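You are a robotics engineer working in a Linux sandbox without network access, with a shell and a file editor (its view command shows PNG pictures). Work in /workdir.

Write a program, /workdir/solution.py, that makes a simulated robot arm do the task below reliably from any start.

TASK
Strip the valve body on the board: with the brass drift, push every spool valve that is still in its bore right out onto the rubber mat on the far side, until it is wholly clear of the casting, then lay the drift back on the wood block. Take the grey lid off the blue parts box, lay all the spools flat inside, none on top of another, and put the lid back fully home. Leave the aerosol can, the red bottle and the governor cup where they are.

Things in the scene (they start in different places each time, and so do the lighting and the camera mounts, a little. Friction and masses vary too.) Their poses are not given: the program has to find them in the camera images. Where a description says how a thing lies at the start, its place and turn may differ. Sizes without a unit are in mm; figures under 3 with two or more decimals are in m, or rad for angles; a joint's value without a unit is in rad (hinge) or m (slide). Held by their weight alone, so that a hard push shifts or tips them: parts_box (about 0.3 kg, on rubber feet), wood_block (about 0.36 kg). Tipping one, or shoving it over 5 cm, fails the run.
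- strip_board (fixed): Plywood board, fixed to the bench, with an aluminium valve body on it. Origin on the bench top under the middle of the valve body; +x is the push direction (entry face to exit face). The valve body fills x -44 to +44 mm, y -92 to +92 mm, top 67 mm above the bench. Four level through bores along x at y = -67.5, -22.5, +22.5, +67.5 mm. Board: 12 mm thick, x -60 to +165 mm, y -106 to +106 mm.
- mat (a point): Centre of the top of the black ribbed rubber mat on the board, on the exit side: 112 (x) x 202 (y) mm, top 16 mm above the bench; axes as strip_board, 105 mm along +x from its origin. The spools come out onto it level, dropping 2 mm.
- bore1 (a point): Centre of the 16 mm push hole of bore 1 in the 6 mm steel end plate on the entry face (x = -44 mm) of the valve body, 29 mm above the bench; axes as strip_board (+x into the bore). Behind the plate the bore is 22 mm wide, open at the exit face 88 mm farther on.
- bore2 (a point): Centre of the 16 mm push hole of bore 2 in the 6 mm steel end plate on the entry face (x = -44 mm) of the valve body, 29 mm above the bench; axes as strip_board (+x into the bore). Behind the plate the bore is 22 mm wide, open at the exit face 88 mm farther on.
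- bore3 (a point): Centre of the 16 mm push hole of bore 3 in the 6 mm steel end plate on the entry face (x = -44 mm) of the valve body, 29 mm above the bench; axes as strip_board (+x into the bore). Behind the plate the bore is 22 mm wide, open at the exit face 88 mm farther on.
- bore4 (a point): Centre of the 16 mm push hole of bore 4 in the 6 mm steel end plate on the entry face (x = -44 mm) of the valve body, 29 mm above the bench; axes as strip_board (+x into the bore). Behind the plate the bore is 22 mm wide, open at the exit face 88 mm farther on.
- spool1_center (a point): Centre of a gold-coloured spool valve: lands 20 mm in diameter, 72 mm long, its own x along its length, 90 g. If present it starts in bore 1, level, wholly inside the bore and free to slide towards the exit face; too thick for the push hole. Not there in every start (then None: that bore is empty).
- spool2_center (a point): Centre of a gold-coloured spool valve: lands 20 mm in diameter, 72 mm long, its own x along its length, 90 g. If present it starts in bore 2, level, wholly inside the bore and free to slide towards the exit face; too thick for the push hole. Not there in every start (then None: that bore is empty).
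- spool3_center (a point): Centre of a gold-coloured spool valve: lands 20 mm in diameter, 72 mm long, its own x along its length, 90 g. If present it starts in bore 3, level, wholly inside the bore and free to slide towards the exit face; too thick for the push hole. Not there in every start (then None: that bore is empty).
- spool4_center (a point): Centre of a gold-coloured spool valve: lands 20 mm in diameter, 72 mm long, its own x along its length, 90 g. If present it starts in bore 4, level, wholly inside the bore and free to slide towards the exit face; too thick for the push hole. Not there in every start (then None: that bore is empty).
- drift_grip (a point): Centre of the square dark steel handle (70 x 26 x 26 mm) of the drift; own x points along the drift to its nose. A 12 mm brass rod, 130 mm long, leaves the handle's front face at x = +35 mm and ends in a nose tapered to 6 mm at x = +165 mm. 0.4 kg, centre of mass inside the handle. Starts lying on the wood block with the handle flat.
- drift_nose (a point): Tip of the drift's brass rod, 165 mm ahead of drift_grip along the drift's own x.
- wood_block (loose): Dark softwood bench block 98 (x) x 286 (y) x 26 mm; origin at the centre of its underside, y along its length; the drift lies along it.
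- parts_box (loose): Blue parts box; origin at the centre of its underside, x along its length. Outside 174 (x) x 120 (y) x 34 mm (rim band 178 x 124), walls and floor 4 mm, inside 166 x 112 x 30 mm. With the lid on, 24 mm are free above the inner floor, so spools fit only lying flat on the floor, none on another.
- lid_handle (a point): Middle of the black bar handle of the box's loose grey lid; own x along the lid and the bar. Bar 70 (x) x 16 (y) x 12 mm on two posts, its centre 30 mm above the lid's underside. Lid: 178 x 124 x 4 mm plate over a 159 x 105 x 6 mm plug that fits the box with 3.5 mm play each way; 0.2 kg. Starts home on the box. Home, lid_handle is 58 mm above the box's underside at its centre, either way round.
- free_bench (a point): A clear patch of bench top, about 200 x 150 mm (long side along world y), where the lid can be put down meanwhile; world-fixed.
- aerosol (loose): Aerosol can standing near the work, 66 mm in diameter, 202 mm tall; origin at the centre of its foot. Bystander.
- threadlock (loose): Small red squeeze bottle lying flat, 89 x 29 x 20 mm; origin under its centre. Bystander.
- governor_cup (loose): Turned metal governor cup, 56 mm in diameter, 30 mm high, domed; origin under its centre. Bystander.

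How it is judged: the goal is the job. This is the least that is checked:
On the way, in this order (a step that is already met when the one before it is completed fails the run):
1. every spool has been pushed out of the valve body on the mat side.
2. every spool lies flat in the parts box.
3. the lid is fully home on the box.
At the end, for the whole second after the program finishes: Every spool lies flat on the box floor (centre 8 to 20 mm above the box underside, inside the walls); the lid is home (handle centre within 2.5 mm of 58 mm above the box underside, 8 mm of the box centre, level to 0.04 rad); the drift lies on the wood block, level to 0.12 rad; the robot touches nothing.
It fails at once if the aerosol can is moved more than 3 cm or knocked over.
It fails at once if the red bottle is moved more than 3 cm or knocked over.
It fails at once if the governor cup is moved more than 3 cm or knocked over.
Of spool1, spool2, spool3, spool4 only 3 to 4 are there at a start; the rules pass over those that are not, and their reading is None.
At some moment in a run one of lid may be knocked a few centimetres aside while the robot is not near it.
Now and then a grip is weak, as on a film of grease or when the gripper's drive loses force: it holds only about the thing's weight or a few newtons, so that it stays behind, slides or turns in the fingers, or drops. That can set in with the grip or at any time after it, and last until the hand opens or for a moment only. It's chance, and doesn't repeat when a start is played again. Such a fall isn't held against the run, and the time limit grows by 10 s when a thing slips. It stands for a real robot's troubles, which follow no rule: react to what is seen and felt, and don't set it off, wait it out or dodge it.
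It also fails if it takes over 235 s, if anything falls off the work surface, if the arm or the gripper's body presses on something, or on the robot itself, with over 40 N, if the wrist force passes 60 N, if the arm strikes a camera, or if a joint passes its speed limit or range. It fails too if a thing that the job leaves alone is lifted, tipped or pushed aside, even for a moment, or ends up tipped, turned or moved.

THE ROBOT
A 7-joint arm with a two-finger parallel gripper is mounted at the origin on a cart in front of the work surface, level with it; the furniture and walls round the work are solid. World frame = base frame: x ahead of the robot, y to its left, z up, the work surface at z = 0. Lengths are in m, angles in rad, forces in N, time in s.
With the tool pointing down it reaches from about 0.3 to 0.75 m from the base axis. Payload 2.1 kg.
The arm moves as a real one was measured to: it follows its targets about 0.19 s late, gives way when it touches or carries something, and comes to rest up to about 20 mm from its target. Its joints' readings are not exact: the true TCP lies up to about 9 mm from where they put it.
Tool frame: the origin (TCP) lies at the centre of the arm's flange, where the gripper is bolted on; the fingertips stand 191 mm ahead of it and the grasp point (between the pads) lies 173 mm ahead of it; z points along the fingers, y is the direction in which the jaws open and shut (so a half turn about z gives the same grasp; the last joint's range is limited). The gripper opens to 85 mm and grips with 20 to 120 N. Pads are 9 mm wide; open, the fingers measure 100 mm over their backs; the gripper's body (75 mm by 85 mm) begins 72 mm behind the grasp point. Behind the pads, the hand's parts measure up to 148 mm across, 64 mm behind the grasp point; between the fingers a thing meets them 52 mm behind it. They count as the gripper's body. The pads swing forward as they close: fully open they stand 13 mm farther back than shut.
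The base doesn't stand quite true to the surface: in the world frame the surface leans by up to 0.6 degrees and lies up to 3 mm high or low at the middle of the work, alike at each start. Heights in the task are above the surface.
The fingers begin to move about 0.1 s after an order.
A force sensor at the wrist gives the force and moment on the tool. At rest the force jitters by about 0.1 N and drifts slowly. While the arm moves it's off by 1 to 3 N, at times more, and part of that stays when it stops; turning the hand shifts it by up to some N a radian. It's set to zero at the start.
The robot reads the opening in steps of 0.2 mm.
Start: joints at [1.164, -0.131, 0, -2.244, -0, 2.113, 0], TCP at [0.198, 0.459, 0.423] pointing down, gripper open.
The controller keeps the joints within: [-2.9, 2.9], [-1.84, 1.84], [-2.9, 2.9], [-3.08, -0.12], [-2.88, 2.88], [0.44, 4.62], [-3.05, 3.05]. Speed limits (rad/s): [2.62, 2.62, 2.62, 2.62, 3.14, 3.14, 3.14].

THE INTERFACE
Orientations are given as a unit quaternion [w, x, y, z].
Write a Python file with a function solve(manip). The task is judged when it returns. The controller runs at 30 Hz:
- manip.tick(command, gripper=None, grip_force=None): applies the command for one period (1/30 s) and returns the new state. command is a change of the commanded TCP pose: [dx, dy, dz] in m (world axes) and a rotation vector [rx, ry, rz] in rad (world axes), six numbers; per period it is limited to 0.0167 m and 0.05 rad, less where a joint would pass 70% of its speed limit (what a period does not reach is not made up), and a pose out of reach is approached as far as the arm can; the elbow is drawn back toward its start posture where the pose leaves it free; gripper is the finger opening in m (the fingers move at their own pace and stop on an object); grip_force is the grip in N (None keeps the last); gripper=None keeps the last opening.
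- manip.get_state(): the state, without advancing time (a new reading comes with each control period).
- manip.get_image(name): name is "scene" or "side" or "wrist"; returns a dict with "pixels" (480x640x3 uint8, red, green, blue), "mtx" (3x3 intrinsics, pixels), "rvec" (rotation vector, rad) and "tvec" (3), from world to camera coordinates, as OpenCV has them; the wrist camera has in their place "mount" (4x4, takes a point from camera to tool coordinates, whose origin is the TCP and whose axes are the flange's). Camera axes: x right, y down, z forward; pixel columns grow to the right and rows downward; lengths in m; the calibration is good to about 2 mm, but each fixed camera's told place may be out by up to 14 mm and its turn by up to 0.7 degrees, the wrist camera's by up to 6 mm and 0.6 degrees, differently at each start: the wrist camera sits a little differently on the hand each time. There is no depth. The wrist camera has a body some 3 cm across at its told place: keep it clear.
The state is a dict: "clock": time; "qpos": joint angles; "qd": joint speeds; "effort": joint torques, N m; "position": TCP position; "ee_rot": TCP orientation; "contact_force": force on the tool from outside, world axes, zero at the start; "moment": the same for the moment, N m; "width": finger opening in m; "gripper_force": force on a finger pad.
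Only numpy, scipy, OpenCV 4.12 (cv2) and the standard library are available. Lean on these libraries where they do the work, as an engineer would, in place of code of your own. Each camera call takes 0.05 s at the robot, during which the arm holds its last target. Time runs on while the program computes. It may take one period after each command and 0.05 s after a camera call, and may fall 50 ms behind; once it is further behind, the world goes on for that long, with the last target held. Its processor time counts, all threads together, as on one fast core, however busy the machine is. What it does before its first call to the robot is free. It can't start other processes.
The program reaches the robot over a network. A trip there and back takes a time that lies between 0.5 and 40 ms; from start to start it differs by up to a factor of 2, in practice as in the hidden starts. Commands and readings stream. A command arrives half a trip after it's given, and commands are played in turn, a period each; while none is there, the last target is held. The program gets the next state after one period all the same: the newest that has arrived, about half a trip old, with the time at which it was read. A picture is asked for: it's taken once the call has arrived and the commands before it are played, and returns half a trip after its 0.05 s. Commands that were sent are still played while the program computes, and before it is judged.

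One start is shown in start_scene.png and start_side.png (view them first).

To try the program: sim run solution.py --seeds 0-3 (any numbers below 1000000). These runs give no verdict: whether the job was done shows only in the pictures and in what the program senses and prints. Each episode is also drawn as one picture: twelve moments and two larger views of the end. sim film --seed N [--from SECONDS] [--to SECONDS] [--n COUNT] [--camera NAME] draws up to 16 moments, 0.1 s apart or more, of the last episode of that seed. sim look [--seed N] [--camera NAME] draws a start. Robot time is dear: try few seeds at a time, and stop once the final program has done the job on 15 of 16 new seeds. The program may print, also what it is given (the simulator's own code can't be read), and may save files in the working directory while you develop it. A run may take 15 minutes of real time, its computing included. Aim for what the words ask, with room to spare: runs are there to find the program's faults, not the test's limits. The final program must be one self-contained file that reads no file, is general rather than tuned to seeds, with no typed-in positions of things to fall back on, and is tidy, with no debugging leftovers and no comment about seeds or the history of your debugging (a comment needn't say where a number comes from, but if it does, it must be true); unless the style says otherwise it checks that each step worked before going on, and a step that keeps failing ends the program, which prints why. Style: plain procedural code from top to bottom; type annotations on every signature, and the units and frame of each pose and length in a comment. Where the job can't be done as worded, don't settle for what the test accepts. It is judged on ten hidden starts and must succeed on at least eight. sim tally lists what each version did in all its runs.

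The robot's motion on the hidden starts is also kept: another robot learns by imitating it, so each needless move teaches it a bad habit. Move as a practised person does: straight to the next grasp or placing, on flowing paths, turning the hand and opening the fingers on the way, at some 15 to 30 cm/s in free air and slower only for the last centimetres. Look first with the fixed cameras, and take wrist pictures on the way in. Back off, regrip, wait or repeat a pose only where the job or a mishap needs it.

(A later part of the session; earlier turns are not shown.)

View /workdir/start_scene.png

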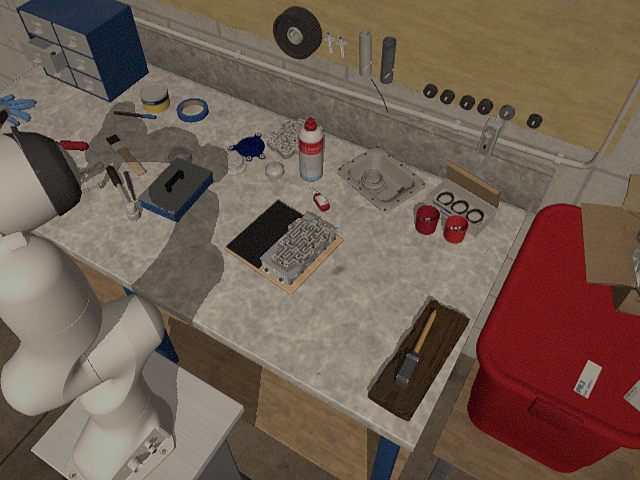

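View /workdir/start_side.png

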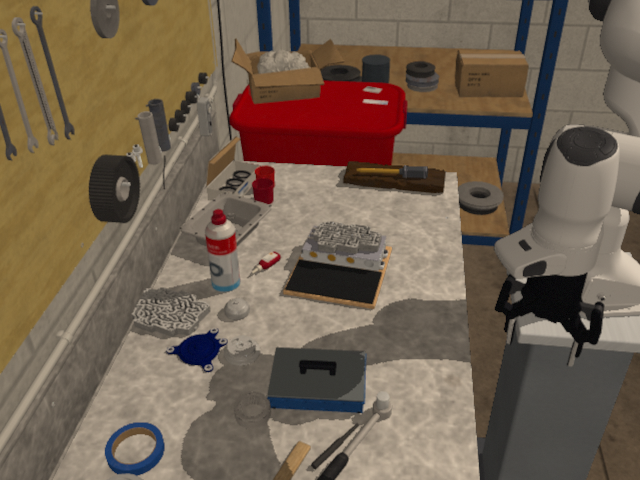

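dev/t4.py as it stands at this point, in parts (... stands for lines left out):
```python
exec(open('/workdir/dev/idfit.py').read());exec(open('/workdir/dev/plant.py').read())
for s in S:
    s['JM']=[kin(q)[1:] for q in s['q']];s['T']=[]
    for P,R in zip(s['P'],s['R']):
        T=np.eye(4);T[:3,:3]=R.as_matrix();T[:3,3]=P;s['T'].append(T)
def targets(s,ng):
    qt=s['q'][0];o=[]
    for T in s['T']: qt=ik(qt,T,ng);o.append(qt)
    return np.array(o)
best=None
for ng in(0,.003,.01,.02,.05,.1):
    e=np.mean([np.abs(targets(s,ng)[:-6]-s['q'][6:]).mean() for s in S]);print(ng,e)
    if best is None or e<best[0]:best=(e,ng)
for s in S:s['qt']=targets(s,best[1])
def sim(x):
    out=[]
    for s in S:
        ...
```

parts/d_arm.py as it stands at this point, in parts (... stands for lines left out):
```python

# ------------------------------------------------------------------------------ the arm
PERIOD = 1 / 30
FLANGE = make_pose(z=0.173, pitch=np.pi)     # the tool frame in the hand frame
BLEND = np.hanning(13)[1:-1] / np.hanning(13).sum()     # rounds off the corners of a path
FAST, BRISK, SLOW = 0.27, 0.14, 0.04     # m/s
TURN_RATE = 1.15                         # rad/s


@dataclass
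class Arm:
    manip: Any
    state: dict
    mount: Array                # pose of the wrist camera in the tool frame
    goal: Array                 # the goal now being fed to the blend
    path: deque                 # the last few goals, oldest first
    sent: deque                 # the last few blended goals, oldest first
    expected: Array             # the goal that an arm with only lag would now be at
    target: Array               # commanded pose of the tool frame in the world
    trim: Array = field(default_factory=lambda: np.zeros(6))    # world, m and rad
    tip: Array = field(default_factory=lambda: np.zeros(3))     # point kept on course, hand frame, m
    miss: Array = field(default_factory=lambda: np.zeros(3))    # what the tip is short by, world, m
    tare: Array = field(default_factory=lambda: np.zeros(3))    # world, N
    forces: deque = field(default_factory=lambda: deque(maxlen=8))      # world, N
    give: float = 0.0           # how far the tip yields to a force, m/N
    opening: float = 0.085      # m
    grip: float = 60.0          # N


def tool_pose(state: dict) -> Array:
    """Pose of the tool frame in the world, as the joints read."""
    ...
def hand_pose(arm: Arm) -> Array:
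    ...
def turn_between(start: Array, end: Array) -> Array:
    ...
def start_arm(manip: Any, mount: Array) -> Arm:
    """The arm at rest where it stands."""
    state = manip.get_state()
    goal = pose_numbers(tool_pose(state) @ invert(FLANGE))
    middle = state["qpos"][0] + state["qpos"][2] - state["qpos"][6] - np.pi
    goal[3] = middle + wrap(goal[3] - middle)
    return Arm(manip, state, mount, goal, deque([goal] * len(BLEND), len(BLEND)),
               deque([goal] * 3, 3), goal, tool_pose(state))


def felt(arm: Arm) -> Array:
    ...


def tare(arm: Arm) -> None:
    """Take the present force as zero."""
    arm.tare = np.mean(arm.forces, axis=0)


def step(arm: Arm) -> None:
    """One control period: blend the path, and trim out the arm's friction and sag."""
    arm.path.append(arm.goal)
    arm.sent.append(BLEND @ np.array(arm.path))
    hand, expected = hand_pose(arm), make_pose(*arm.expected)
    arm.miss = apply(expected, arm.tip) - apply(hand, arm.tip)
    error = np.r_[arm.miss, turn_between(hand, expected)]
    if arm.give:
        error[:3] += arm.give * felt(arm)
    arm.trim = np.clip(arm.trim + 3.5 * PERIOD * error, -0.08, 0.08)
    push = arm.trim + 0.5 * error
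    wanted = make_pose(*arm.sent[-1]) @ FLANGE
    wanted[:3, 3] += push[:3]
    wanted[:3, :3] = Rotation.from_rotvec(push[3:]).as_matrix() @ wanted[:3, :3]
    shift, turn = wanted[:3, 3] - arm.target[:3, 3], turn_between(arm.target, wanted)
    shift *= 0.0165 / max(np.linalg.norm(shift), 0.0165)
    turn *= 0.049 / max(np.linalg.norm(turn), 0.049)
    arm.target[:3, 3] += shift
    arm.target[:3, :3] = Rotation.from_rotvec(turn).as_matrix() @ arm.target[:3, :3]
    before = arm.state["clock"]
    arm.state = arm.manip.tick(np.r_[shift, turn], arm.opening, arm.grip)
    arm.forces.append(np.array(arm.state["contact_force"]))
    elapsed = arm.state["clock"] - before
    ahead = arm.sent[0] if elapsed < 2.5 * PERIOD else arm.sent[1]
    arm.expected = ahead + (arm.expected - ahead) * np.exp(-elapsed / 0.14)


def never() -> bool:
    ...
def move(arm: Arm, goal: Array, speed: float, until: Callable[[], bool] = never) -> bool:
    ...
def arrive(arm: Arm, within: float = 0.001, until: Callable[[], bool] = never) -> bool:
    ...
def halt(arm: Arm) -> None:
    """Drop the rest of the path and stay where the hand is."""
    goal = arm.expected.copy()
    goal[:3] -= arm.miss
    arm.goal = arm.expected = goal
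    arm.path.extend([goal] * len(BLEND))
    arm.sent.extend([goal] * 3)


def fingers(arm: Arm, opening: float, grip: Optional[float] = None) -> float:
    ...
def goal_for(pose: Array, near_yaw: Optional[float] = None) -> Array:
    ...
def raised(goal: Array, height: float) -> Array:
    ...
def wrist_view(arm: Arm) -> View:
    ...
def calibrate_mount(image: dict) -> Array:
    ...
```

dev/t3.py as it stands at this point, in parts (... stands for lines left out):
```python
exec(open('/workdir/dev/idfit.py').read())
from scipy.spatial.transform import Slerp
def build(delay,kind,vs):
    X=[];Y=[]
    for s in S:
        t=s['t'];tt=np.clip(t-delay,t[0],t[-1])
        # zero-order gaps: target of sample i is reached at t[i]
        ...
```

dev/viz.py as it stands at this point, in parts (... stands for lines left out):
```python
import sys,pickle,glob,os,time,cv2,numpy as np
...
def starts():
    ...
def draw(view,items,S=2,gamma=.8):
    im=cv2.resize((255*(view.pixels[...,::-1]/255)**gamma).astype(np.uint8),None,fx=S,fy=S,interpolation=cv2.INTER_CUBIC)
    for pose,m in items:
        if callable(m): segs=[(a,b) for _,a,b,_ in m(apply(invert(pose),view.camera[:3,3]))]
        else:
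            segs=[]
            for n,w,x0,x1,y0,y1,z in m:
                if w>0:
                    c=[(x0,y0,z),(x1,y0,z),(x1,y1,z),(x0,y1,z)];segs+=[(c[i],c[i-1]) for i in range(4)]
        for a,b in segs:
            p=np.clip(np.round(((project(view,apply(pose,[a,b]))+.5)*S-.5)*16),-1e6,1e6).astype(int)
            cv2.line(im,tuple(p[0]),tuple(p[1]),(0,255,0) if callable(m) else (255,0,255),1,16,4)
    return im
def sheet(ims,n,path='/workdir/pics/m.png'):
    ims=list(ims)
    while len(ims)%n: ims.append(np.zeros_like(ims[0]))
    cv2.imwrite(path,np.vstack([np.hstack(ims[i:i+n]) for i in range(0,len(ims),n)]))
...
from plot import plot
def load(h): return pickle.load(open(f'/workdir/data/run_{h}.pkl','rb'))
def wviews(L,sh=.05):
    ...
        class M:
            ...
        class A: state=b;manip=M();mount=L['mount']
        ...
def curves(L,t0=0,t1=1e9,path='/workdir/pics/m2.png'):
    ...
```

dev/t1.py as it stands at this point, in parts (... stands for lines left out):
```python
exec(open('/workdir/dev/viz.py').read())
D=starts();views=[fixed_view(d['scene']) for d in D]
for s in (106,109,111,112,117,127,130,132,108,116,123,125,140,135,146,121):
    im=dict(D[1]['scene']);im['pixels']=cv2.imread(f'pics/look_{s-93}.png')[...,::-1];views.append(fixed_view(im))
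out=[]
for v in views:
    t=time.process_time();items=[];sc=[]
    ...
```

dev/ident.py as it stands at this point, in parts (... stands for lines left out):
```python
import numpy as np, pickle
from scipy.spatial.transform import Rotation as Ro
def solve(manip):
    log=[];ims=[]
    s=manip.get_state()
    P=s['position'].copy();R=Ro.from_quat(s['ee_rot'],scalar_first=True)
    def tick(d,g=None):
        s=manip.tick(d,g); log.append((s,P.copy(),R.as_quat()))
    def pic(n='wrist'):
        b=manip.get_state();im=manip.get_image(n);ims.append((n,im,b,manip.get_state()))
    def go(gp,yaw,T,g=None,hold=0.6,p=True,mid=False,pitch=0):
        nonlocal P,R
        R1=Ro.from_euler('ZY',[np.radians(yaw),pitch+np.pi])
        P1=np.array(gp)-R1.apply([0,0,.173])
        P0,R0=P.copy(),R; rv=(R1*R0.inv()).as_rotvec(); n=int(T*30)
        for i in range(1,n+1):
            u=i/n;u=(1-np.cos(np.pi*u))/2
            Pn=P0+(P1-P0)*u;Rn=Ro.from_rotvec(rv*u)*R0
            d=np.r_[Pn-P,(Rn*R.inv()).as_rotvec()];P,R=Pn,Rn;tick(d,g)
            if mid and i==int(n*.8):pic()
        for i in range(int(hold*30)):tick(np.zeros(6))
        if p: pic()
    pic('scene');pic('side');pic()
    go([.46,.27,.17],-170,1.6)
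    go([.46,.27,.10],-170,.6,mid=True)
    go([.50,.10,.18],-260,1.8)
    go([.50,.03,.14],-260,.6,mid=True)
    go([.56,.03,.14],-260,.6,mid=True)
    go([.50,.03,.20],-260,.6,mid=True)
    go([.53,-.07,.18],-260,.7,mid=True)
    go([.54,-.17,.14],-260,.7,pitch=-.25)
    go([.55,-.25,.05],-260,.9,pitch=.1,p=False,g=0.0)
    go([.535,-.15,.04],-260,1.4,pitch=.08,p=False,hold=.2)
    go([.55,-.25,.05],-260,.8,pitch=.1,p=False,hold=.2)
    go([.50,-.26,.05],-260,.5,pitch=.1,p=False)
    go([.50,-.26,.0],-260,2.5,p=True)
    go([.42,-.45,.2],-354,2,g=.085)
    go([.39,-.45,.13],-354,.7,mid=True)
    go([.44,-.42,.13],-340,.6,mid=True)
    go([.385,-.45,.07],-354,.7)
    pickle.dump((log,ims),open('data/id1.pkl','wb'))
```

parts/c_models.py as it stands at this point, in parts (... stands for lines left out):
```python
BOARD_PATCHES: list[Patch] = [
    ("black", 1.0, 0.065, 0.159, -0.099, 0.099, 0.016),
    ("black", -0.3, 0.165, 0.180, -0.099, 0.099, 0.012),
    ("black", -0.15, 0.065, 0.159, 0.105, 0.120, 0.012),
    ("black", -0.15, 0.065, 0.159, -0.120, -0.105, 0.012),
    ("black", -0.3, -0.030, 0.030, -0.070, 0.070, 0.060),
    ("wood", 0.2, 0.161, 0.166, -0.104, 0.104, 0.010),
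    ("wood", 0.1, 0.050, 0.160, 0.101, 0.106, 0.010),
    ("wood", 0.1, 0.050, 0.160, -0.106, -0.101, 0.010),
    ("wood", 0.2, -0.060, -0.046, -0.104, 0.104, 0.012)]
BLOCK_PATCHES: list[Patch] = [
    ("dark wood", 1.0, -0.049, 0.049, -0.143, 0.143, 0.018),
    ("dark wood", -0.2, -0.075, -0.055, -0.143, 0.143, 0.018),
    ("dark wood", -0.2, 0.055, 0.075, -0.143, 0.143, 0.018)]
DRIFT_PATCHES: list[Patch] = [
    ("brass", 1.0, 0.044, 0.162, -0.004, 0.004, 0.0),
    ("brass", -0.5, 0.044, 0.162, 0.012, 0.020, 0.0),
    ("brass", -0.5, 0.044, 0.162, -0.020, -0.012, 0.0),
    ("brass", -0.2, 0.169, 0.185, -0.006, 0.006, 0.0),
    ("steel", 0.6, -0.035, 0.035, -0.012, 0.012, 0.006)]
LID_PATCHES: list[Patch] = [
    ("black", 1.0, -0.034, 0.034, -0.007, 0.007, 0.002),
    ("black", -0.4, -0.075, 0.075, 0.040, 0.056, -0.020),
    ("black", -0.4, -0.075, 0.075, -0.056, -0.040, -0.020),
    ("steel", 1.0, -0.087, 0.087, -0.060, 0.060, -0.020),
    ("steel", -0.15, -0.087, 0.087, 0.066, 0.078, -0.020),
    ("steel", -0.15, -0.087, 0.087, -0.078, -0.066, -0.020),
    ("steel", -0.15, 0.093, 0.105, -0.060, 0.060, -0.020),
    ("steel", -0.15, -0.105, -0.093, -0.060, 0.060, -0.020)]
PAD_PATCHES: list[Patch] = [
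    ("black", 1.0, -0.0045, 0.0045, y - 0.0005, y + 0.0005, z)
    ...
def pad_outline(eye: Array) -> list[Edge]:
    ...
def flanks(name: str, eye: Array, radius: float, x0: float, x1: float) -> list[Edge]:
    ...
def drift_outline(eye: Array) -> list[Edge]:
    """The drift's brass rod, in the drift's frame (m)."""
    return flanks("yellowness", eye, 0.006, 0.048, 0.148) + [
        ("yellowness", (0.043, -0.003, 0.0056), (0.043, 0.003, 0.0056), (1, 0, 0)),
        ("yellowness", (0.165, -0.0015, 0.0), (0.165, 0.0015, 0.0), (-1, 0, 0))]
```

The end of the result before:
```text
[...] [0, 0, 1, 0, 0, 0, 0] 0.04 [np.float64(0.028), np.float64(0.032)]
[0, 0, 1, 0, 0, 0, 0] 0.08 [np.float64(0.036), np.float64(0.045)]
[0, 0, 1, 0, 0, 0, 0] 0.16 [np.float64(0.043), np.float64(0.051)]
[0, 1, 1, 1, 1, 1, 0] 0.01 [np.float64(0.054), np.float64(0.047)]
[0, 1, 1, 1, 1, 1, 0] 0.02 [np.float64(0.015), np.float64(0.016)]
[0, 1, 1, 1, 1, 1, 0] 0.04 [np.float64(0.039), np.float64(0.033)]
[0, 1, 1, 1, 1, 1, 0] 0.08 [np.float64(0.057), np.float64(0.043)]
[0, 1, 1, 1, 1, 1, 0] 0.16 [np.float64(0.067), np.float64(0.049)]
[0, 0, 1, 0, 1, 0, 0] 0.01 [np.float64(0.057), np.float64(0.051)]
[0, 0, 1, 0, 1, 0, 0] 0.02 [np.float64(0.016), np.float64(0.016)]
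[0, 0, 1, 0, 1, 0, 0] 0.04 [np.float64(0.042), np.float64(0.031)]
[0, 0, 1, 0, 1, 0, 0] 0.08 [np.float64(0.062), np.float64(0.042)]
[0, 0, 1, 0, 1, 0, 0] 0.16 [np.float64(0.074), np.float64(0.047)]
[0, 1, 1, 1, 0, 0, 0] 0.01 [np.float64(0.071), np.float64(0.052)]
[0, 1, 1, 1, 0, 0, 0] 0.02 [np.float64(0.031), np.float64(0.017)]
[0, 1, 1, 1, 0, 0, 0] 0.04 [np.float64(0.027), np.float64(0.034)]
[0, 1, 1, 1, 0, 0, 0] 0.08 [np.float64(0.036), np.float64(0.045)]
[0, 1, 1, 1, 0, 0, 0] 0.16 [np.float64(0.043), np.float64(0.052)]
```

```bash
cd /workdir; export OPENBLAS_NUM_THREADS=1; sed -i 's/^NW=.*/NW=np.array([0,1,1,1,1,1,0.])/' dev/plant.py; sed -i 's/for ng in(0,.003,.01,.02,.05,.1)/for ng in(.018,.02,.022)/' dev/t4.py; python3 dev/t4.py
```

```text
[0. 0. 0.]
[0. 0. 0.]
0.018 0.017349100179267447
0.02 0.015463412067595921
0.022 0.01768511476779825
[2.1315 2.8831 2.0223 1.2294 1.1452 3.0712]
[0.9489 0.6387 0.5484 1.1066 0.7118 0.7293 0.034  0.0767 0.0003 1.0949 0.695  0.7574 0.7268 0.5091 0.4019 0.3261] [0.7734 0.7628 1.9489 0.9366 0.985  0.3047]
```

```bash
cd /workdir; export OPENBLAS_NUM_THREADS=1; python3 - <<'E'
s=open('parts/d_arm.py').read()
a=s.index('def step(arm');b=s.index('def never')
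s=s[:a]+'''def jacobian(joints: Array) -> Array:
    """TCP velocity (world; m/s, rad/s) per joint speed."""
    frames = [np.eye(4)]
    for link, (cos, sin) in zip(LINKS, zip(np.cos(joints), np.sin(joints))):
        turn = [[cos, -sin, 0, 0], [sin, cos, 0, 0], [0, 0, 1, 0], [0, 0, 0, 1]]
        frames.append(frames[-1] @ link @ turn)
    axes, origins = np.array(frames)[1:, :3, 2], np.array(frames)[1:, :3, 3]
    return np.vstack([np.cross(axes, apply(frames[-1], [0, 0, 0.107]) - origins).T, axes.T])


def lead(arm: Arm, velocity: Array) -> Array:
    """How far the target must lead the TCP (world; m, rad) to overcome the joints' friction
    at a velocity (world; m/s, rad/s), and to carry the load."""
    jac = jacobian(arm.state["qpos"])
    speeds = np.linalg.pinv(jac) @ velocity
    weight = np.array([0, 0, arm.load])
    lever = tool_pose(arm.state)[:3, 2] * FLANGE[2, 3]
    torques = G[0]*JOINT_FRICTION * np.tanh(speeds / G[1]) + jac.T @ np.r_[weight, np.cross(lever, weight)]
    return jac @ np.linalg.solve(jac.T @ TOOL_STIFFNESS @ jac + JOINT_STIFFNESS, torques)


def step(arm: Arm) -> None:
    """One control period: blend the path, and make up for the arm's friction and sag."""
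    arm.path.append(arm.goal)
    arm.sent.append(BLEND @ np.array(arm.path))
    hand, expected = hand_pose(arm), make_pose(*arm.expected)
    arm.miss = apply(expected, arm.tip) - apply(hand, arm.tip)
    error = np.r_[arm.miss, turn_between(hand, expected)]
    error[:3] += arm.give * felt(arm)
    arm.trim = np.clip(arm.trim + np.repeat(G[2:4],3) * PERIOD * error, -0.05, 0.05)
    previous, wanted = (make_pose(*arm.sent[k]) @ FLANGE for k in (-2, -1))
    velocity = np.r_[wanted[:3, 3] - previous[:3, 3], turn_between(previous, wanted)] / PERIOD
    arm.lead += G[4] * (lead(arm, velocity+G[12]*error) - arm.lead)
    push = arm.lead + arm.trim + np.repeat(G[5:7],3) * error
    push[3:]+=G[7]*velocity[3:]
    push[:3]+=G[8]*(arm.sent[-1]-2*arm.sent[-2]+arm.sent[-3])[:3]/PERIOD**2
    wanted[:3, 3] += push[:3]
    wanted[:3, :3] = Rotation.from_rotvec(push[3:]).as_matrix() @ wanted[:3, :3]
    shift, turn = wanted[:3, 3] - arm.target[:3, 3], turn_between(arm.target, wanted)
    shift *= 0.0165 / max(np.linalg.norm(shift), 0.0165)
    turn *= 0.049 / max(np.linalg.norm(turn), 0.049)
    arm.target[:3, 3] += shift
    arm.target[:3, :3] = Rotation.from_rotvec(turn).as_matrix() @ arm.target[:3, :3]
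    before = arm.state["clock"]
    arm.state = arm.manip.tick(np.r_[shift, turn], arm.opening, arm.grip)
    arm.forces.append(np.array(arm.state["contact_force"]))
    arm.times.append(arm.state["clock"])
    moments = arm.state["clock"] - G[9]-G[10]*np.array([-1,0,1])
    arm.expected = np.array([np.interp(moments, arm.times, column).mean()
                             for column in np.array(arm.sent).T])


'''+s[b:]
s=s.replace("TURN_RATE = 1.15                         # rad/s","""TURN_RATE = 1.1                          # rad/s
# Each joint's frame in the one before it, from its offset (m), rise (m) and twist (quarter turns).
LINKS = [make_pose(offset, roll=twist * np.pi / 2) @ make_pose(z=rise) for offset, rise, twist in (
    (0, 0.333, 0), (0, 0, -1), (0, 0.316, 1), (0.0825, 0, 1), (-0.0825, 0.384, -1), (0, 0, 1),
    (0.088, 0, 1))]
# The arm's springs and friction, fitted to its recorded response.
TOOL_STIFFNESS = np.diag([380.0] * 3 + [9.6] * 3)       # N/m, N m/rad
JOINT_STIFFNESS = np.diag([22.0, 16.5, 27.5, 13.7, 19.2, 13.7, 5.5])    # N m/rad
JOINT_FRICTION = np.array([1.09, 0.70, 0.76, 0.73, 0.51, 0.40, 0.33])   # N m""")
s=s.replace("    expected: Array  ","    times: deque                # the clock after each of them\n    expected: Array  ")
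s=s.replace("    give: float","    lead: Array = field(default_factory=lambda: np.zeros(6))    # world, m and rad\n    load: float = 0.0           # weight in the hand, N\n    give: float")
s=s.replace("deque([goal] * 3, 3), goal,","deque([goal] * 12, 12), deque(state[\"clock\"] + np.arange(-11, 1) * PERIOD, 12),\n               goal,").replace("arm.sent.extend([goal] * 3)","arm.sent.extend([goal] * len(arm.sent))")
open('parts/d_arm.py','w').write(s)
E
cat > dev/t5.py <<'E'
exec(open('/workdir/dev/idfit.py').read());exec(open('/workdir/dev/plant.py').read())
X,NG=pickle.load(open('/workdir/data/plant.pkl','rb'))
class Fake:
    def __init__(s,fs=1,dl=0):
        s.q=Q0.copy();s.v=s.q*0;s.qt=s.q.copy();s.T=kin(s.q)[0];s.t=0;s.h=[s.qt]*5;s.load=0;s.log=[];s.fs=fs;s.dl=dl;s.up()
    def up(s):
        s.F,s.J,s.M=kin(s.q);s.st=dict(clock=s.t,qpos=s.q,position=s.F[:3,3],ee_rot=Rotation.from_matrix(s.F[:3,:3]).as_quat(scalar_first=True),contact_force=np.zeros(3),width=0)
    def get_state(s):return s.st
    def tick(s,c,g=0,f=0):
        s.T=s.T.copy();s.T[:3,3]+=c[:3];s.T[:3,:3]=Rotation.from_rotvec(c[3:]).as_matrix()@s.T[:3,:3];s.qt=ik(s.qt,s.T,NG);s.h=s.h[1:]+[s.qt]
        K,D,M=mats(s.J,s.M,X)
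        for k in range(4):
            u=3+(k+1)/4-(X[7]+s.dl)*30;i=int(u);qt=s.h[i]+(s.h[i+1]-s.h[i])*(u-i)
            s.q,s.v=sub(s.q,s.v,qt,K,D,M,X[9:]*s.fs,1/120,X[8]*3,s.J[:3].T@[0,0,-s.load-.8])
        s.t+=1/30;s.up();a=s.arm;s.log.append(np.r_[s.t,apply(s.F@invert(FLANGE),a.tip),apply(make_pose(*a.expected),a.tip),a.miss,turn_between(s.F@invert(FLANGE),make_pose(*a.expected)),c]);return s.st
def scen(fs=1,dl=0):
    m=Fake(fs,dl);a=start_arm(m,np.eye(4));m.arm=a;ends=[]
    def mv(sp,*g):move(a,np.r_[g,np.zeros(6-len(g))],sp)
    def fin(n=18):
        for i in range(n):step(a);ends.append((len(m.log)-1,i))
    mv(FAST,.46,.27,.15,-3.1);mv(BRISK,.47,.27,.08,-3.1);mv(.07,.47,.27,.06,-3.1);fin();a.load=3;m.load=3.3
    mv(BRISK,.47,.27,.12,-3.1);mv(FAST,.5,-.15,.13,-4.7,-.25);mv(BRISK,.45,-.23,.05,-4.7,.1);mv(.07,.45,-.22,.04,-4.7,.1);fin()
    mv(.08,.45,-.11,.04,-4.7,.08);fin(4);mv(BRISK,.45,-.22,.04,-4.7,.1);mv(.1,.495,-.22,.04,-4.7,.1);fin();a.load=m.load=0
    mv(BRISK,.5,-.22,.1,-4.7);mv(FAST,.6,.1,.12,-4.6);mv(BRISK,.6,.11,.06,-4.6);mv(.07,.6,.11,.035,-4.6);fin()
    mv(BRISK,.6,.11,.09,-4.6);mv(FAST,.45,.3,.09,-4.9);mv(BRISK,.45,.3,.05,-4.9);mv(.07,.45,.3,.025,-4.9);fin()
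    return np.array(m.log),np.array(ends)
def cost(g,show=False):
    global G;G=g;c=0
    for fs,dl in((1,0),):
        l,e=scen(fs,dl);err=(l[:,4:7]-l[:,1:4])*1e3;late=e[e[:,1]>=12,0];acc=np.diff(l[:,13:16],axis=0)*1e3;racc=np.diff(l[:,16:19],axis=0)*250
        terms=np.array([np.sqrt((err**2).sum(1).mean()),np.sqrt((err[e[:,0]]**2).sum(1).mean()),2*np.sqrt((err[late]**2).sum(1).mean()),100*np.sqrt((l[e[:,0],10:13]**2).sum(1).mean()),2*np.sqrt((acc**2+racc**2).sum(1).mean())])
        c+=terms.sum()
    if show:print(np.array(g),terms);plot(l[:,0],[('speed',np.r_[0,np.linalg.norm(np.diff(l[:,1:4],axis=0),axis=1)*30]),('err',np.clip(err,-8,8)),('r',np.clip(l[:,10:13],-.03,.03)),('cmd',l[:,13:16]),('cmdr',l[:,16:19])],'/workdir/pics/m.png',H=220)
    return c
if __name__=='__main__':
    from multiprocessing import Pool
    g=np.array([.9,.02,2,2,.4,.2,.3,.03,.008,.19,.05,1,.5]);cost(g,True);g0=g.copy();g0[[0,7,8]]=0;cost(g0,True)
    rng=np.random.default_rng(0);sd=np.array([.15,.5,.4,.4,.3,.6,.6,.5,.5,.07,.3,0,.7]);mu=np.log(g)
    with Pool(4) as p:
        for it in range(14):
            C=mu+rng.normal(size=(32,13))*sd;C[:,4]=np.minimum(C[:,4],0);c=np.array(p.map(cost,np.exp(C)));b=C[np.argsort(c)[:7]];sd=.7*sd+.3*np.sqrt(((b-mu)**2).mean(0));mu=b.mean(0)
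    cost(np.exp(mu),True)
E
time python3 dev/t5.py
```

View /workdir/pics/m.png

```text
[0. 0. 0.]
[0. 0. 0.]
numpy/_core/fromnumeric.py:3860: RuntimeWarning: Mean of empty slice.
  return _methods._mean(a, axis=axis, dtype=dtype,
numpy/_core/_methods.py:144: RuntimeWarning: invalid value encountered in scalar divide
  ret = ret.dtype.type(ret / rcount)
numpy/linalg/_linalg.py:2431: RuntimeWarning: invalid value encountered in det
  r = _umath_linalg.det(a, signature=signature)
Traceback (most recent call last):
  File "/workdir/dev/t5.py", line 37, in <module>
    g=np.array([.9,.02,2,2,.4,.2,.3,.03,.008,.19,.05,1,.5]);cost(g,True);g0=g.copy();g0[[0,7,8]]=0;cost(g0,True)
                                                            ~~~~^^^^^^^^
  File "/workdir/dev/t5.py", line 30, in cost
    l,e=scen(fs,dl);err=(l[:,4:7]-l[:,1:4])*1e3;late=e[e[:,1]>=12,0];acc=np.diff(l[:,13:16],axis=0)*1e3;racc=np.diff(l[:,16:19],axis=0)*250
        ~~~~^^^^^^^
  File "/workdir/dev/t5.py", line 21, in scen
    mv(FAST,.46,.27,.15,-3.1);mv(BRISK,.47,.27,.08,-3.1);mv(.07,.47,.27,.06,-3.1);fin();a.load=3;m.load=3.3
    ~~^^^^^^^^^^^^^^^^^^^^^^^
  File "/workdir/dev/t5.py", line 18, in mv
    def mv(sp,*g):move(a,np.r_[g,np.zeros(6-len(g))],sp)
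                  ~~~~^^^^^^^^^^^^^^^^^^^^^^^^^^^^^^^^^^
  File "sol", line 466, in move
  File "sol", line 441, in step
  File "sol", line 379, in turn_between
  File "scipy/spatial/transform/_rotation.pyx", line 1159, in scipy.spatial.transform._rotation.Rotation.from_matrix
numpy.linalg.LinAlgError: SVD did not converge

real	0m1.541s
user	0m1.249s
sys	0m0.202s
```

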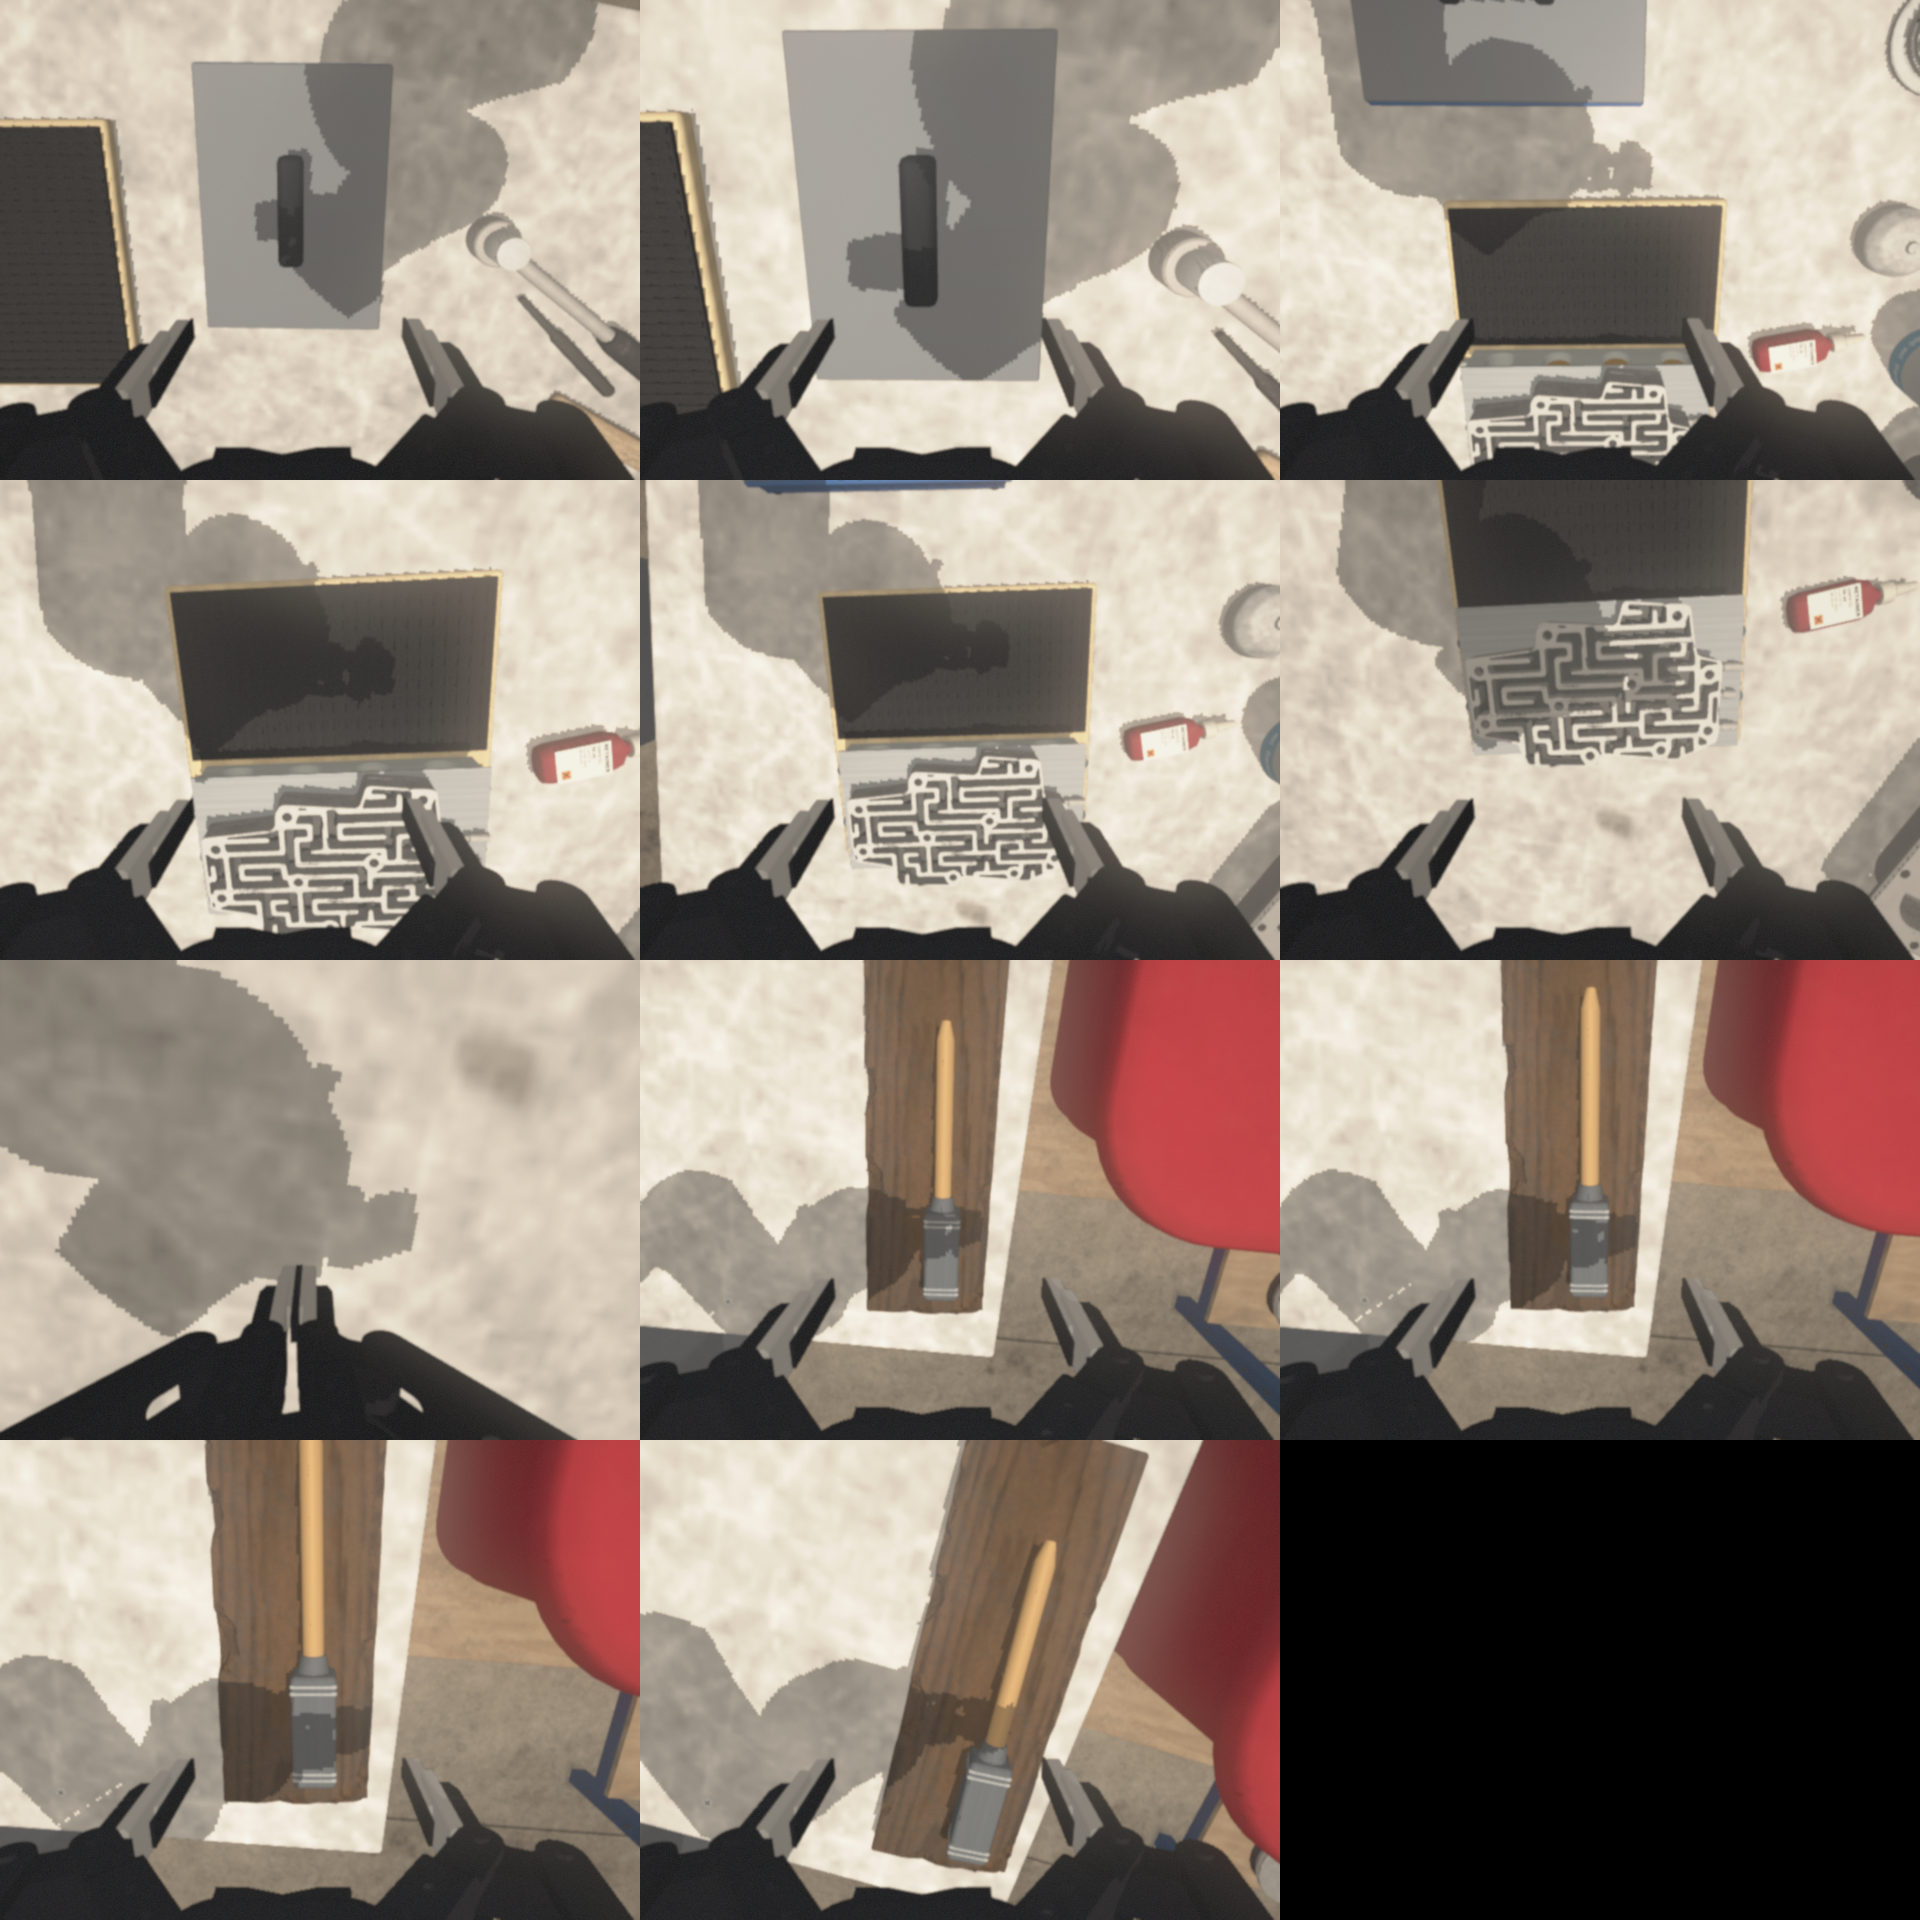

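```bash
cd /workdir; export OPENBLAS_NUM_THREADS=1; python3 - <<'E'
s=open('parts/d_arm.py').read()
s=s.replace("deque(maxlen=8))      #","deque([np.zeros(3)], 8))   #")
s=s.replace("""    torques = G[0]*JOINT_FRICTION * np.tanh(speeds / G[1]) + jac.T @ np.r_[weight, np.cross(lever, weight)]
    return jac @ np.linalg.solve(jac.T @ TOOL_STIFFNESS @ jac + JOINT_STIFFNESS, torques)""","""    torques = (G[0]*JOINT_FRICTION * np.tanh(speeds / G[1]) + G[7]*JOINT_DAMPING * speeds
               + jac.T @ (G[7]*TOOL_DAMPING * velocity + np.r_[weight, np.cross(lever, weight)]))
    stiffness = jac.T @ TOOL_STIFFNESS @ jac + JOINT_STIFFNESS
    return jac @ np.linalg.solve(stiffness, torques) - G[11] * velocity""")
s=s.replace("    push[3:]+=G[7]*velocity[3:]\n","")
s=s.replace("JOINT_FRICTION = ","TOOL_DAMPING = np.array([41.0] * 3 + [1.4] * 3)         # N s/m, N m s/rad\nJOINT_DAMPING = np.array([2.9, 4.4, 3.6, 3.6, 2.2, 1.5, 0.73])           # N m s/rad\nJOINT_FRICTION = ")
open('parts/d_arm.py','w').write(s)
E
sed -i 's/g=np.array(\[.9,.*/g=np.array([.9,.02,2,2,.4,.2,.3,1,.008,.19,.05,.12,.5]);cost(g,True);g0=g.copy();g0[[0,7,8,11]]=0;cost(g0,True)/; s/,.6,.6,.5,.5,.07,.3,0,.7/,.6,.6,.08,.5,.05,.3,.08,.7/; s/range(14)/range(22)/' dev/t5.py; time python3 dev/t5.py
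```

View /workdir/pics/m.png

```text
[0. 0. 0.]
[0. 0. 0.]
[0.9   0.02  2.    2.    0.4   0.2   0.3   1.    0.008 0.19  0.05  0.12  0.5  ] [5.5798 3.2022 3.7607 0.9007 1.7212]
[0.   0.02 2.   2.   0.4  0.2  0.3  0.   0.   0.19 0.05 0.   0.5 ] [7.8499 4.8325 7.5249 1.8848 1.2616]
[0.7462 0.0161 0.1665 0.4277 0.1597 0.3275 1.1299 0.8919 0.0038 0.1922 0.0667 0.1401 4.4089] [3.1501 2.2127 3.742  0.6046 1.1909]

real	5m4.700s
user	18m40.422s
sys	0m0.653s
```

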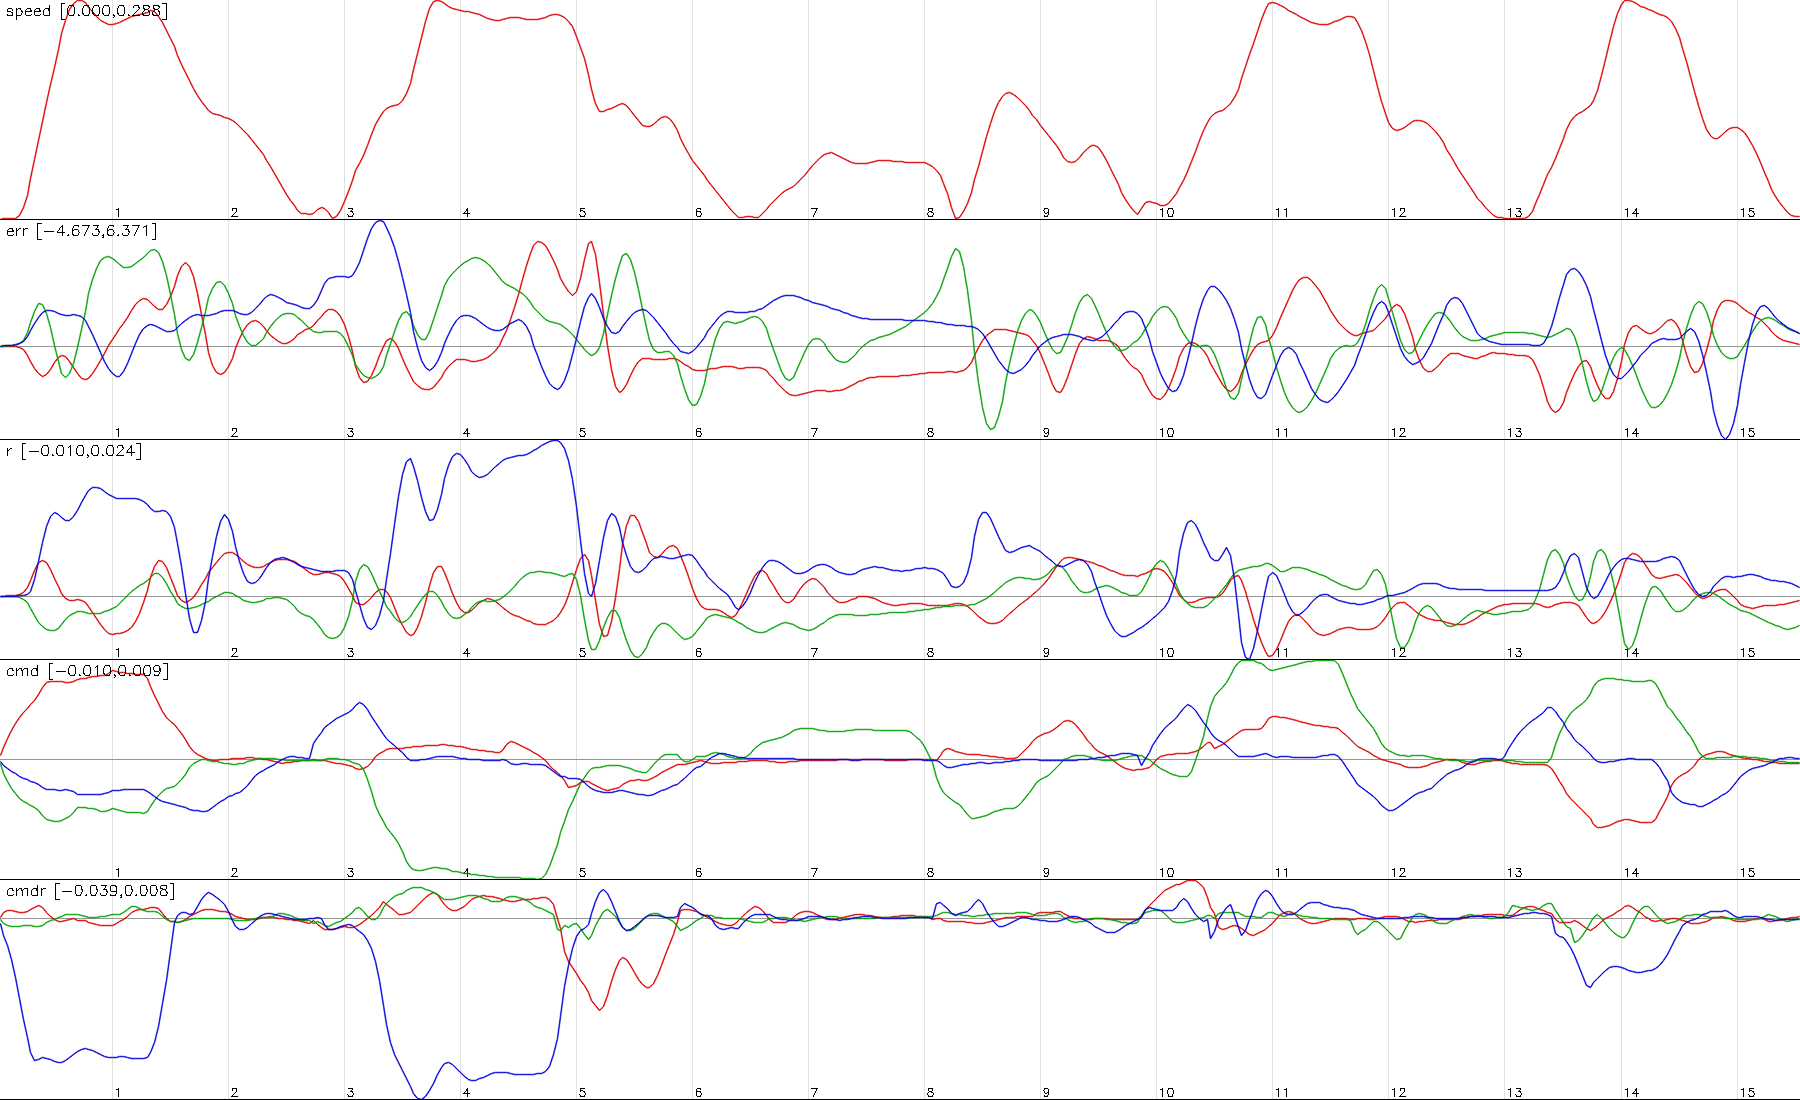

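```bash
cd /workdir; export OPENBLAS_NUM_THREADS=1; python3 - <<'E'
__name__='x';exec(open('dev/t5.py').read())
for g in([.75,.016,.8,.6,.17,.33,1.0,.9,.004,.192,.067,.14,4],[.75,.016,1.2,.8,.17,.33,.8,.9,.004,.192,.067,.14,4],[.75,.016,.8,.6,.17,.33,.8,.9,0,.192,.067,.14,4]):
  G=g
  for fs,dl in((1,0),(.75,0),(1.3,0),(1,.02),(1,-.02)):
    l,e=scen(fs,dl);err=np.linalg.norm(l[:,4:7]-l[:,1:4],axis=1)*1e3;print(fs,dl,err.mean().round(2),err[e[e[:,1]==15,0]].round(1))
E
cat > dev/t6.py <<'E'
exec(open('/workdir/dev/viz.py').read())
log,ims=pickle.load(open('data/id1.pkl','rb'));L=dict(ims=ims,mount=calibrate_mount(ims[2][1]));V=wviews(L)
print(pose_numbers(invert(np.array(ims[2][1]['mount']))@L['mount']))
for l in log:
    s=l[0]
    if 20.6<s['clock']<23.5 and round(s['clock']*30)%4==0: print(round(s['clock'],2),apply(tool_pose(s),[0,0,.191]),s['contact_force'][2].round(1),round(l[1][2]-s['position'][2],4))
R=load('1915e0');W=wviews(R);d=dict(R['notes'])['drift']
def ol(c):return lambda eye:flanks("yellowness", eye, 0.006, 0.05, 0.148) + [("yellowness", (c, -0.003, 0.0056), (c, 0.003, 0.0056), (1, 0, 0)),("yellowness", (0.165, -0.0015, 0.0), (0.165, 0.0015, 0.0), (-1, 0, 0))]
for c in(.043,.045,.047):
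  print(c)
  for v in V[14:]+W[1:5]:
    p,sh=fit([v],d,ol(c),[.005,.005,.005,1e-4,.003,.05],(12,6,3),.001);print(pose_numbers(p)*1e3,round(sh,2),(v.a['position']-v.b['position'])*1e3,round(v.a['clock']-v.b['clock'],3))
E
python3 dev/t6.py
```

```text
[0. 0. 0.]
[0. 0. 0.]
1 0 3.6 [3.1 3.9 1.6 1.3 2.2]
0.75 0 3.48 [3.1 4.  2.4 1.6 2.2]
1.3 0 3.96 [3.3 3.7 1.1 1.9 3. ]
1 0.02 4.34 [5.  5.6 2.2 3.1 3.7]
1 -0.02 3.89 [1.7 2.7 1.1 0.7 1.2]
1 0 4.0 [3.3 4.4 1.8 1.7 2.8]
0.75 0 3.86 [3.2 4.4 2.4 2.  2.9]
1.3 0 4.35 [3.5 4.3 1.4 1.9 3.6]
1 0.02 4.84 [5.6 6.1 2.6 3.9 4.7]
1 -0.02 4.05 [1.6 3.3 1.2 0.5 1.5]
1 0 3.9 [3.4 3.5 2.2 1.5 2.3]
0.75 0 3.83 [3.3 3.7 2.8 1.9 2.6]
1.3 0 4.23 [3.6 3.1 1.7 1.8 3. ]
1 0.02 4.78 [5.5 5.1 3.  3.2 4. ]
1 -0.02 4.06 [1.7 2.3 1.4 1.1 1.2]
[ 0.0034 -0.0019  0.0021  0.0023  0.0012  0.0002]
20.67 [ 0.4916 -0.2599  0.0032] 14.5 -0.0211
20.8 [ 0.4917 -0.2599  0.0032] 15.3 -0.0211
20.93 [ 0.4917 -0.2599  0.0033] 15.5 -0.0212
21.07 [ 0.4916 -0.2598  0.0032] 15.8 -0.0211
21.2 [ 0.4917 -0.2599  0.0032] 15.7 -0.0211
21.33 [ 0.4916 -0.2598  0.0032] 15.9 -0.0211
21.47 [ 0.4917 -0.2599  0.0032] 15.8 -0.0206
21.6 [ 0.4928 -0.2605  0.0035] 13.5 -0.0165
21.73 [ 0.4934 -0.2625  0.0028] 7.3 -0.0073
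21.87 [ 0.4921 -0.2663  0.0004] 0.6 0.0073
22.0 [ 0.4888 -0.2764  0.0004] -0.5 0.0229
22.13 [ 0.485  -0.2921  0.0063] -1.5 0.0351
22.27 [ 0.4797 -0.3105  0.0194] -0.7 0.0419
22.4 [ 0.4727 -0.33    0.0389] -0.5 0.0432
22.53 [ 0.4643 -0.3499  0.0613] -0.1 0.0416
22.67 [ 0.455  -0.3697  0.0837] 0.8 0.0391
22.8 [ 0.4459 -0.3887  0.1048] 0.3 0.0361
22.93 [ 0.4376 -0.4063  0.1241] 1.3 0.0323
23.07 [ 0.4304 -0.4219  0.141 ] -0.6 0.0277
23.2 [ 0.4247 -0.4348  0.1549] 0.0 0.0222
23.33 [ 0.4208 -0.4445  0.1653] 0.6 0.0162
23.47 [ 0.4182 -0.4506  0.1718] 0.4 0.0102
0.043
[ 373.1714 -454.9506   37.2448   99.6636    0.0844   -0.    ] 0.0 [-0.004  -0.0851  0.0396] 0.067
[ 371.6507 -454.7125   32.676    97.0191    0.2673   -0.0005] 0.99 [ 0.0491  0.007  -0.2009] 0.067
[ 372.3256 -453.9513   33.205    98.3108    0.2176   -0.0002] 0.98 [ -4.3376  -0.1451 -10.355 ] 0.067
[ 373.3814 -452.9723   33.6241   99.5518    0.2358   -0.    ] 1.0 [-0.0293 -0.0452 -0.0779] 0.067
[ 372.8598 -454.7934   35.226    95.3368    0.1437   -0.0005] 0.99 [6.3815 5.4386 0.4242] 0.058
[ 375.0668 -454.9567   37.8571   98.0555    0.3616   -0.0004] 0.98 [ 0.0175  0.0289 -0.0456] 0.067
[ 374.8096 -451.7906   36.3582  100.3405    0.1085    0.0001] 0.99 [0.1008 0.0594 0.04  ] 0.067
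[ 371.779  -455.1813   33.026    99.0994    0.2796   -0.0001] 0.99 [ 2.2611 -8.0039 -0.8708] 0.067
[ 373.5148 -453.1272   34.7812   98.6564    0.0843   -0.0001] 0.99 [-2.0438 -0.665  -7.7379] 0.067
[ 374.5526 -451.8119   35.624   100.2997    0.0935    0.    ] 1.0 [-0.2653  0.0601 -1.6817] 0.067
[ 375.8022 -452.4164   36.8224  107.5087   -0.0339    0.0002] 1.0 [ 0.0938 -0.0238  0.0321] 0.067
0.045
[ 373.1714 -454.9506   37.2448   99.6636    0.0844   -0.    ] 0.0 [-0.004  -0.0851  0.0396] 0.067
[ 369.2592 -454.928    31.4419   97.0526    0.3042   -0.0005] 0.99 [ 0.0491  0.007  -0.2009] 0.067
[ 370.1723 -454.132    32.6916   98.2272    0.2243   -0.0002] 0.99 [ -4.3376  -0.1451 -10.355 ] 0.067
[ 371.3932 -453.185    33.6107   99.7275    0.2489   -0.    ] 1.0 [-0.0293 -0.0452 -0.0779] 0.067
[ 370.5597 -455.0611   34.3933   95.2292    0.1882   -0.0006] 0.99 [6.3815 5.4386 0.4242] 0.058
[ 371.6693 -455.7679   35.1278   97.7161    0.2463   -0.0003] 0.96 [ 0.0175  0.0289 -0.0456] 0.067
[ 372.8541 -452.0121   36.4629  100.5762    0.1114    0.0001] 0.98 [0.1008 0.0594 0.04  ] 0.067
[ 369.3232 -455.4731   31.673    99.1162    0.2975   -0.0001] 0.99 [ 2.2611 -8.0039 -0.8708] 0.067
[ 371.375  -453.3399   34.3435   98.8023    0.1267   -0.0001] 0.98 [-2.0438 -0.665  -7.7379] 0.067
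[ 372.4888 -451.9808   35.3318  100.1698    0.0858    0.    ] 1.0 [-0.2653  0.0601 -1.6817] 0.067
[ 373.8092 -452.6187   36.7949  107.3796   -0.0303    0.0002] 1.0 [ 0.0938 -0.0238  0.0321] 0.067
0.047
[ 373.1714 -454.9506   37.2448   99.6636    0.0844   -0.    ] 0.0 [-0.004  -0.0851  0.0396] 0.067
[ 367.2807 -455.111    31.4392   96.9321    0.3005   -0.0005] 0.99 [ 0.0491  0.007  -0.2009] 0.067
[ 368.1502 -454.3533   32.528    98.3775    0.2353   -0.0002] 0.99 [ -4.3376  -0.1451 -10.355 ] 0.067
[ 369.4415 -453.3755   33.7535   99.6604    0.2451   -0.    ] 1.0 [-0.0293 -0.0452 -0.0779] 0.067
[ 368.6361 -455.2196   34.582    95.1444    0.1793   -0.0006] 0.99 [6.3815 5.4386 0.4242] 0.058
[ 369.7749 -455.9214   35.3584   97.7826    0.2531   -0.0003] 0.98 [ 0.0175  0.0289 -0.0456] 0.067
[ 370.877  -452.2184   36.5037  100.6257    0.1311    0.0001] 0.99 [0.1008 0.0594 0.04  ] 0.067
[ 367.476  -455.631    32.0898   99.0366    0.2887   -0.0001] 0.99 [ 2.2611 -8.0039 -0.8708] 0.067
[ 369.37   -453.5264   34.2642   98.7162    0.1148   -0.0001] 0.99 [-2.0438 -0.665  -7.7379] 0.067
[ 370.5041 -452.1834   35.3452  100.1498    0.0772    0.    ] 0.99 [-0.2653  0.0601 -1.6817] 0.067
[ 371.8218 -452.8468   36.7871  107.5423   -0.0211    0.0002] 1.0 [ 0.0938 -0.0238  0.0321] 0.067
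```

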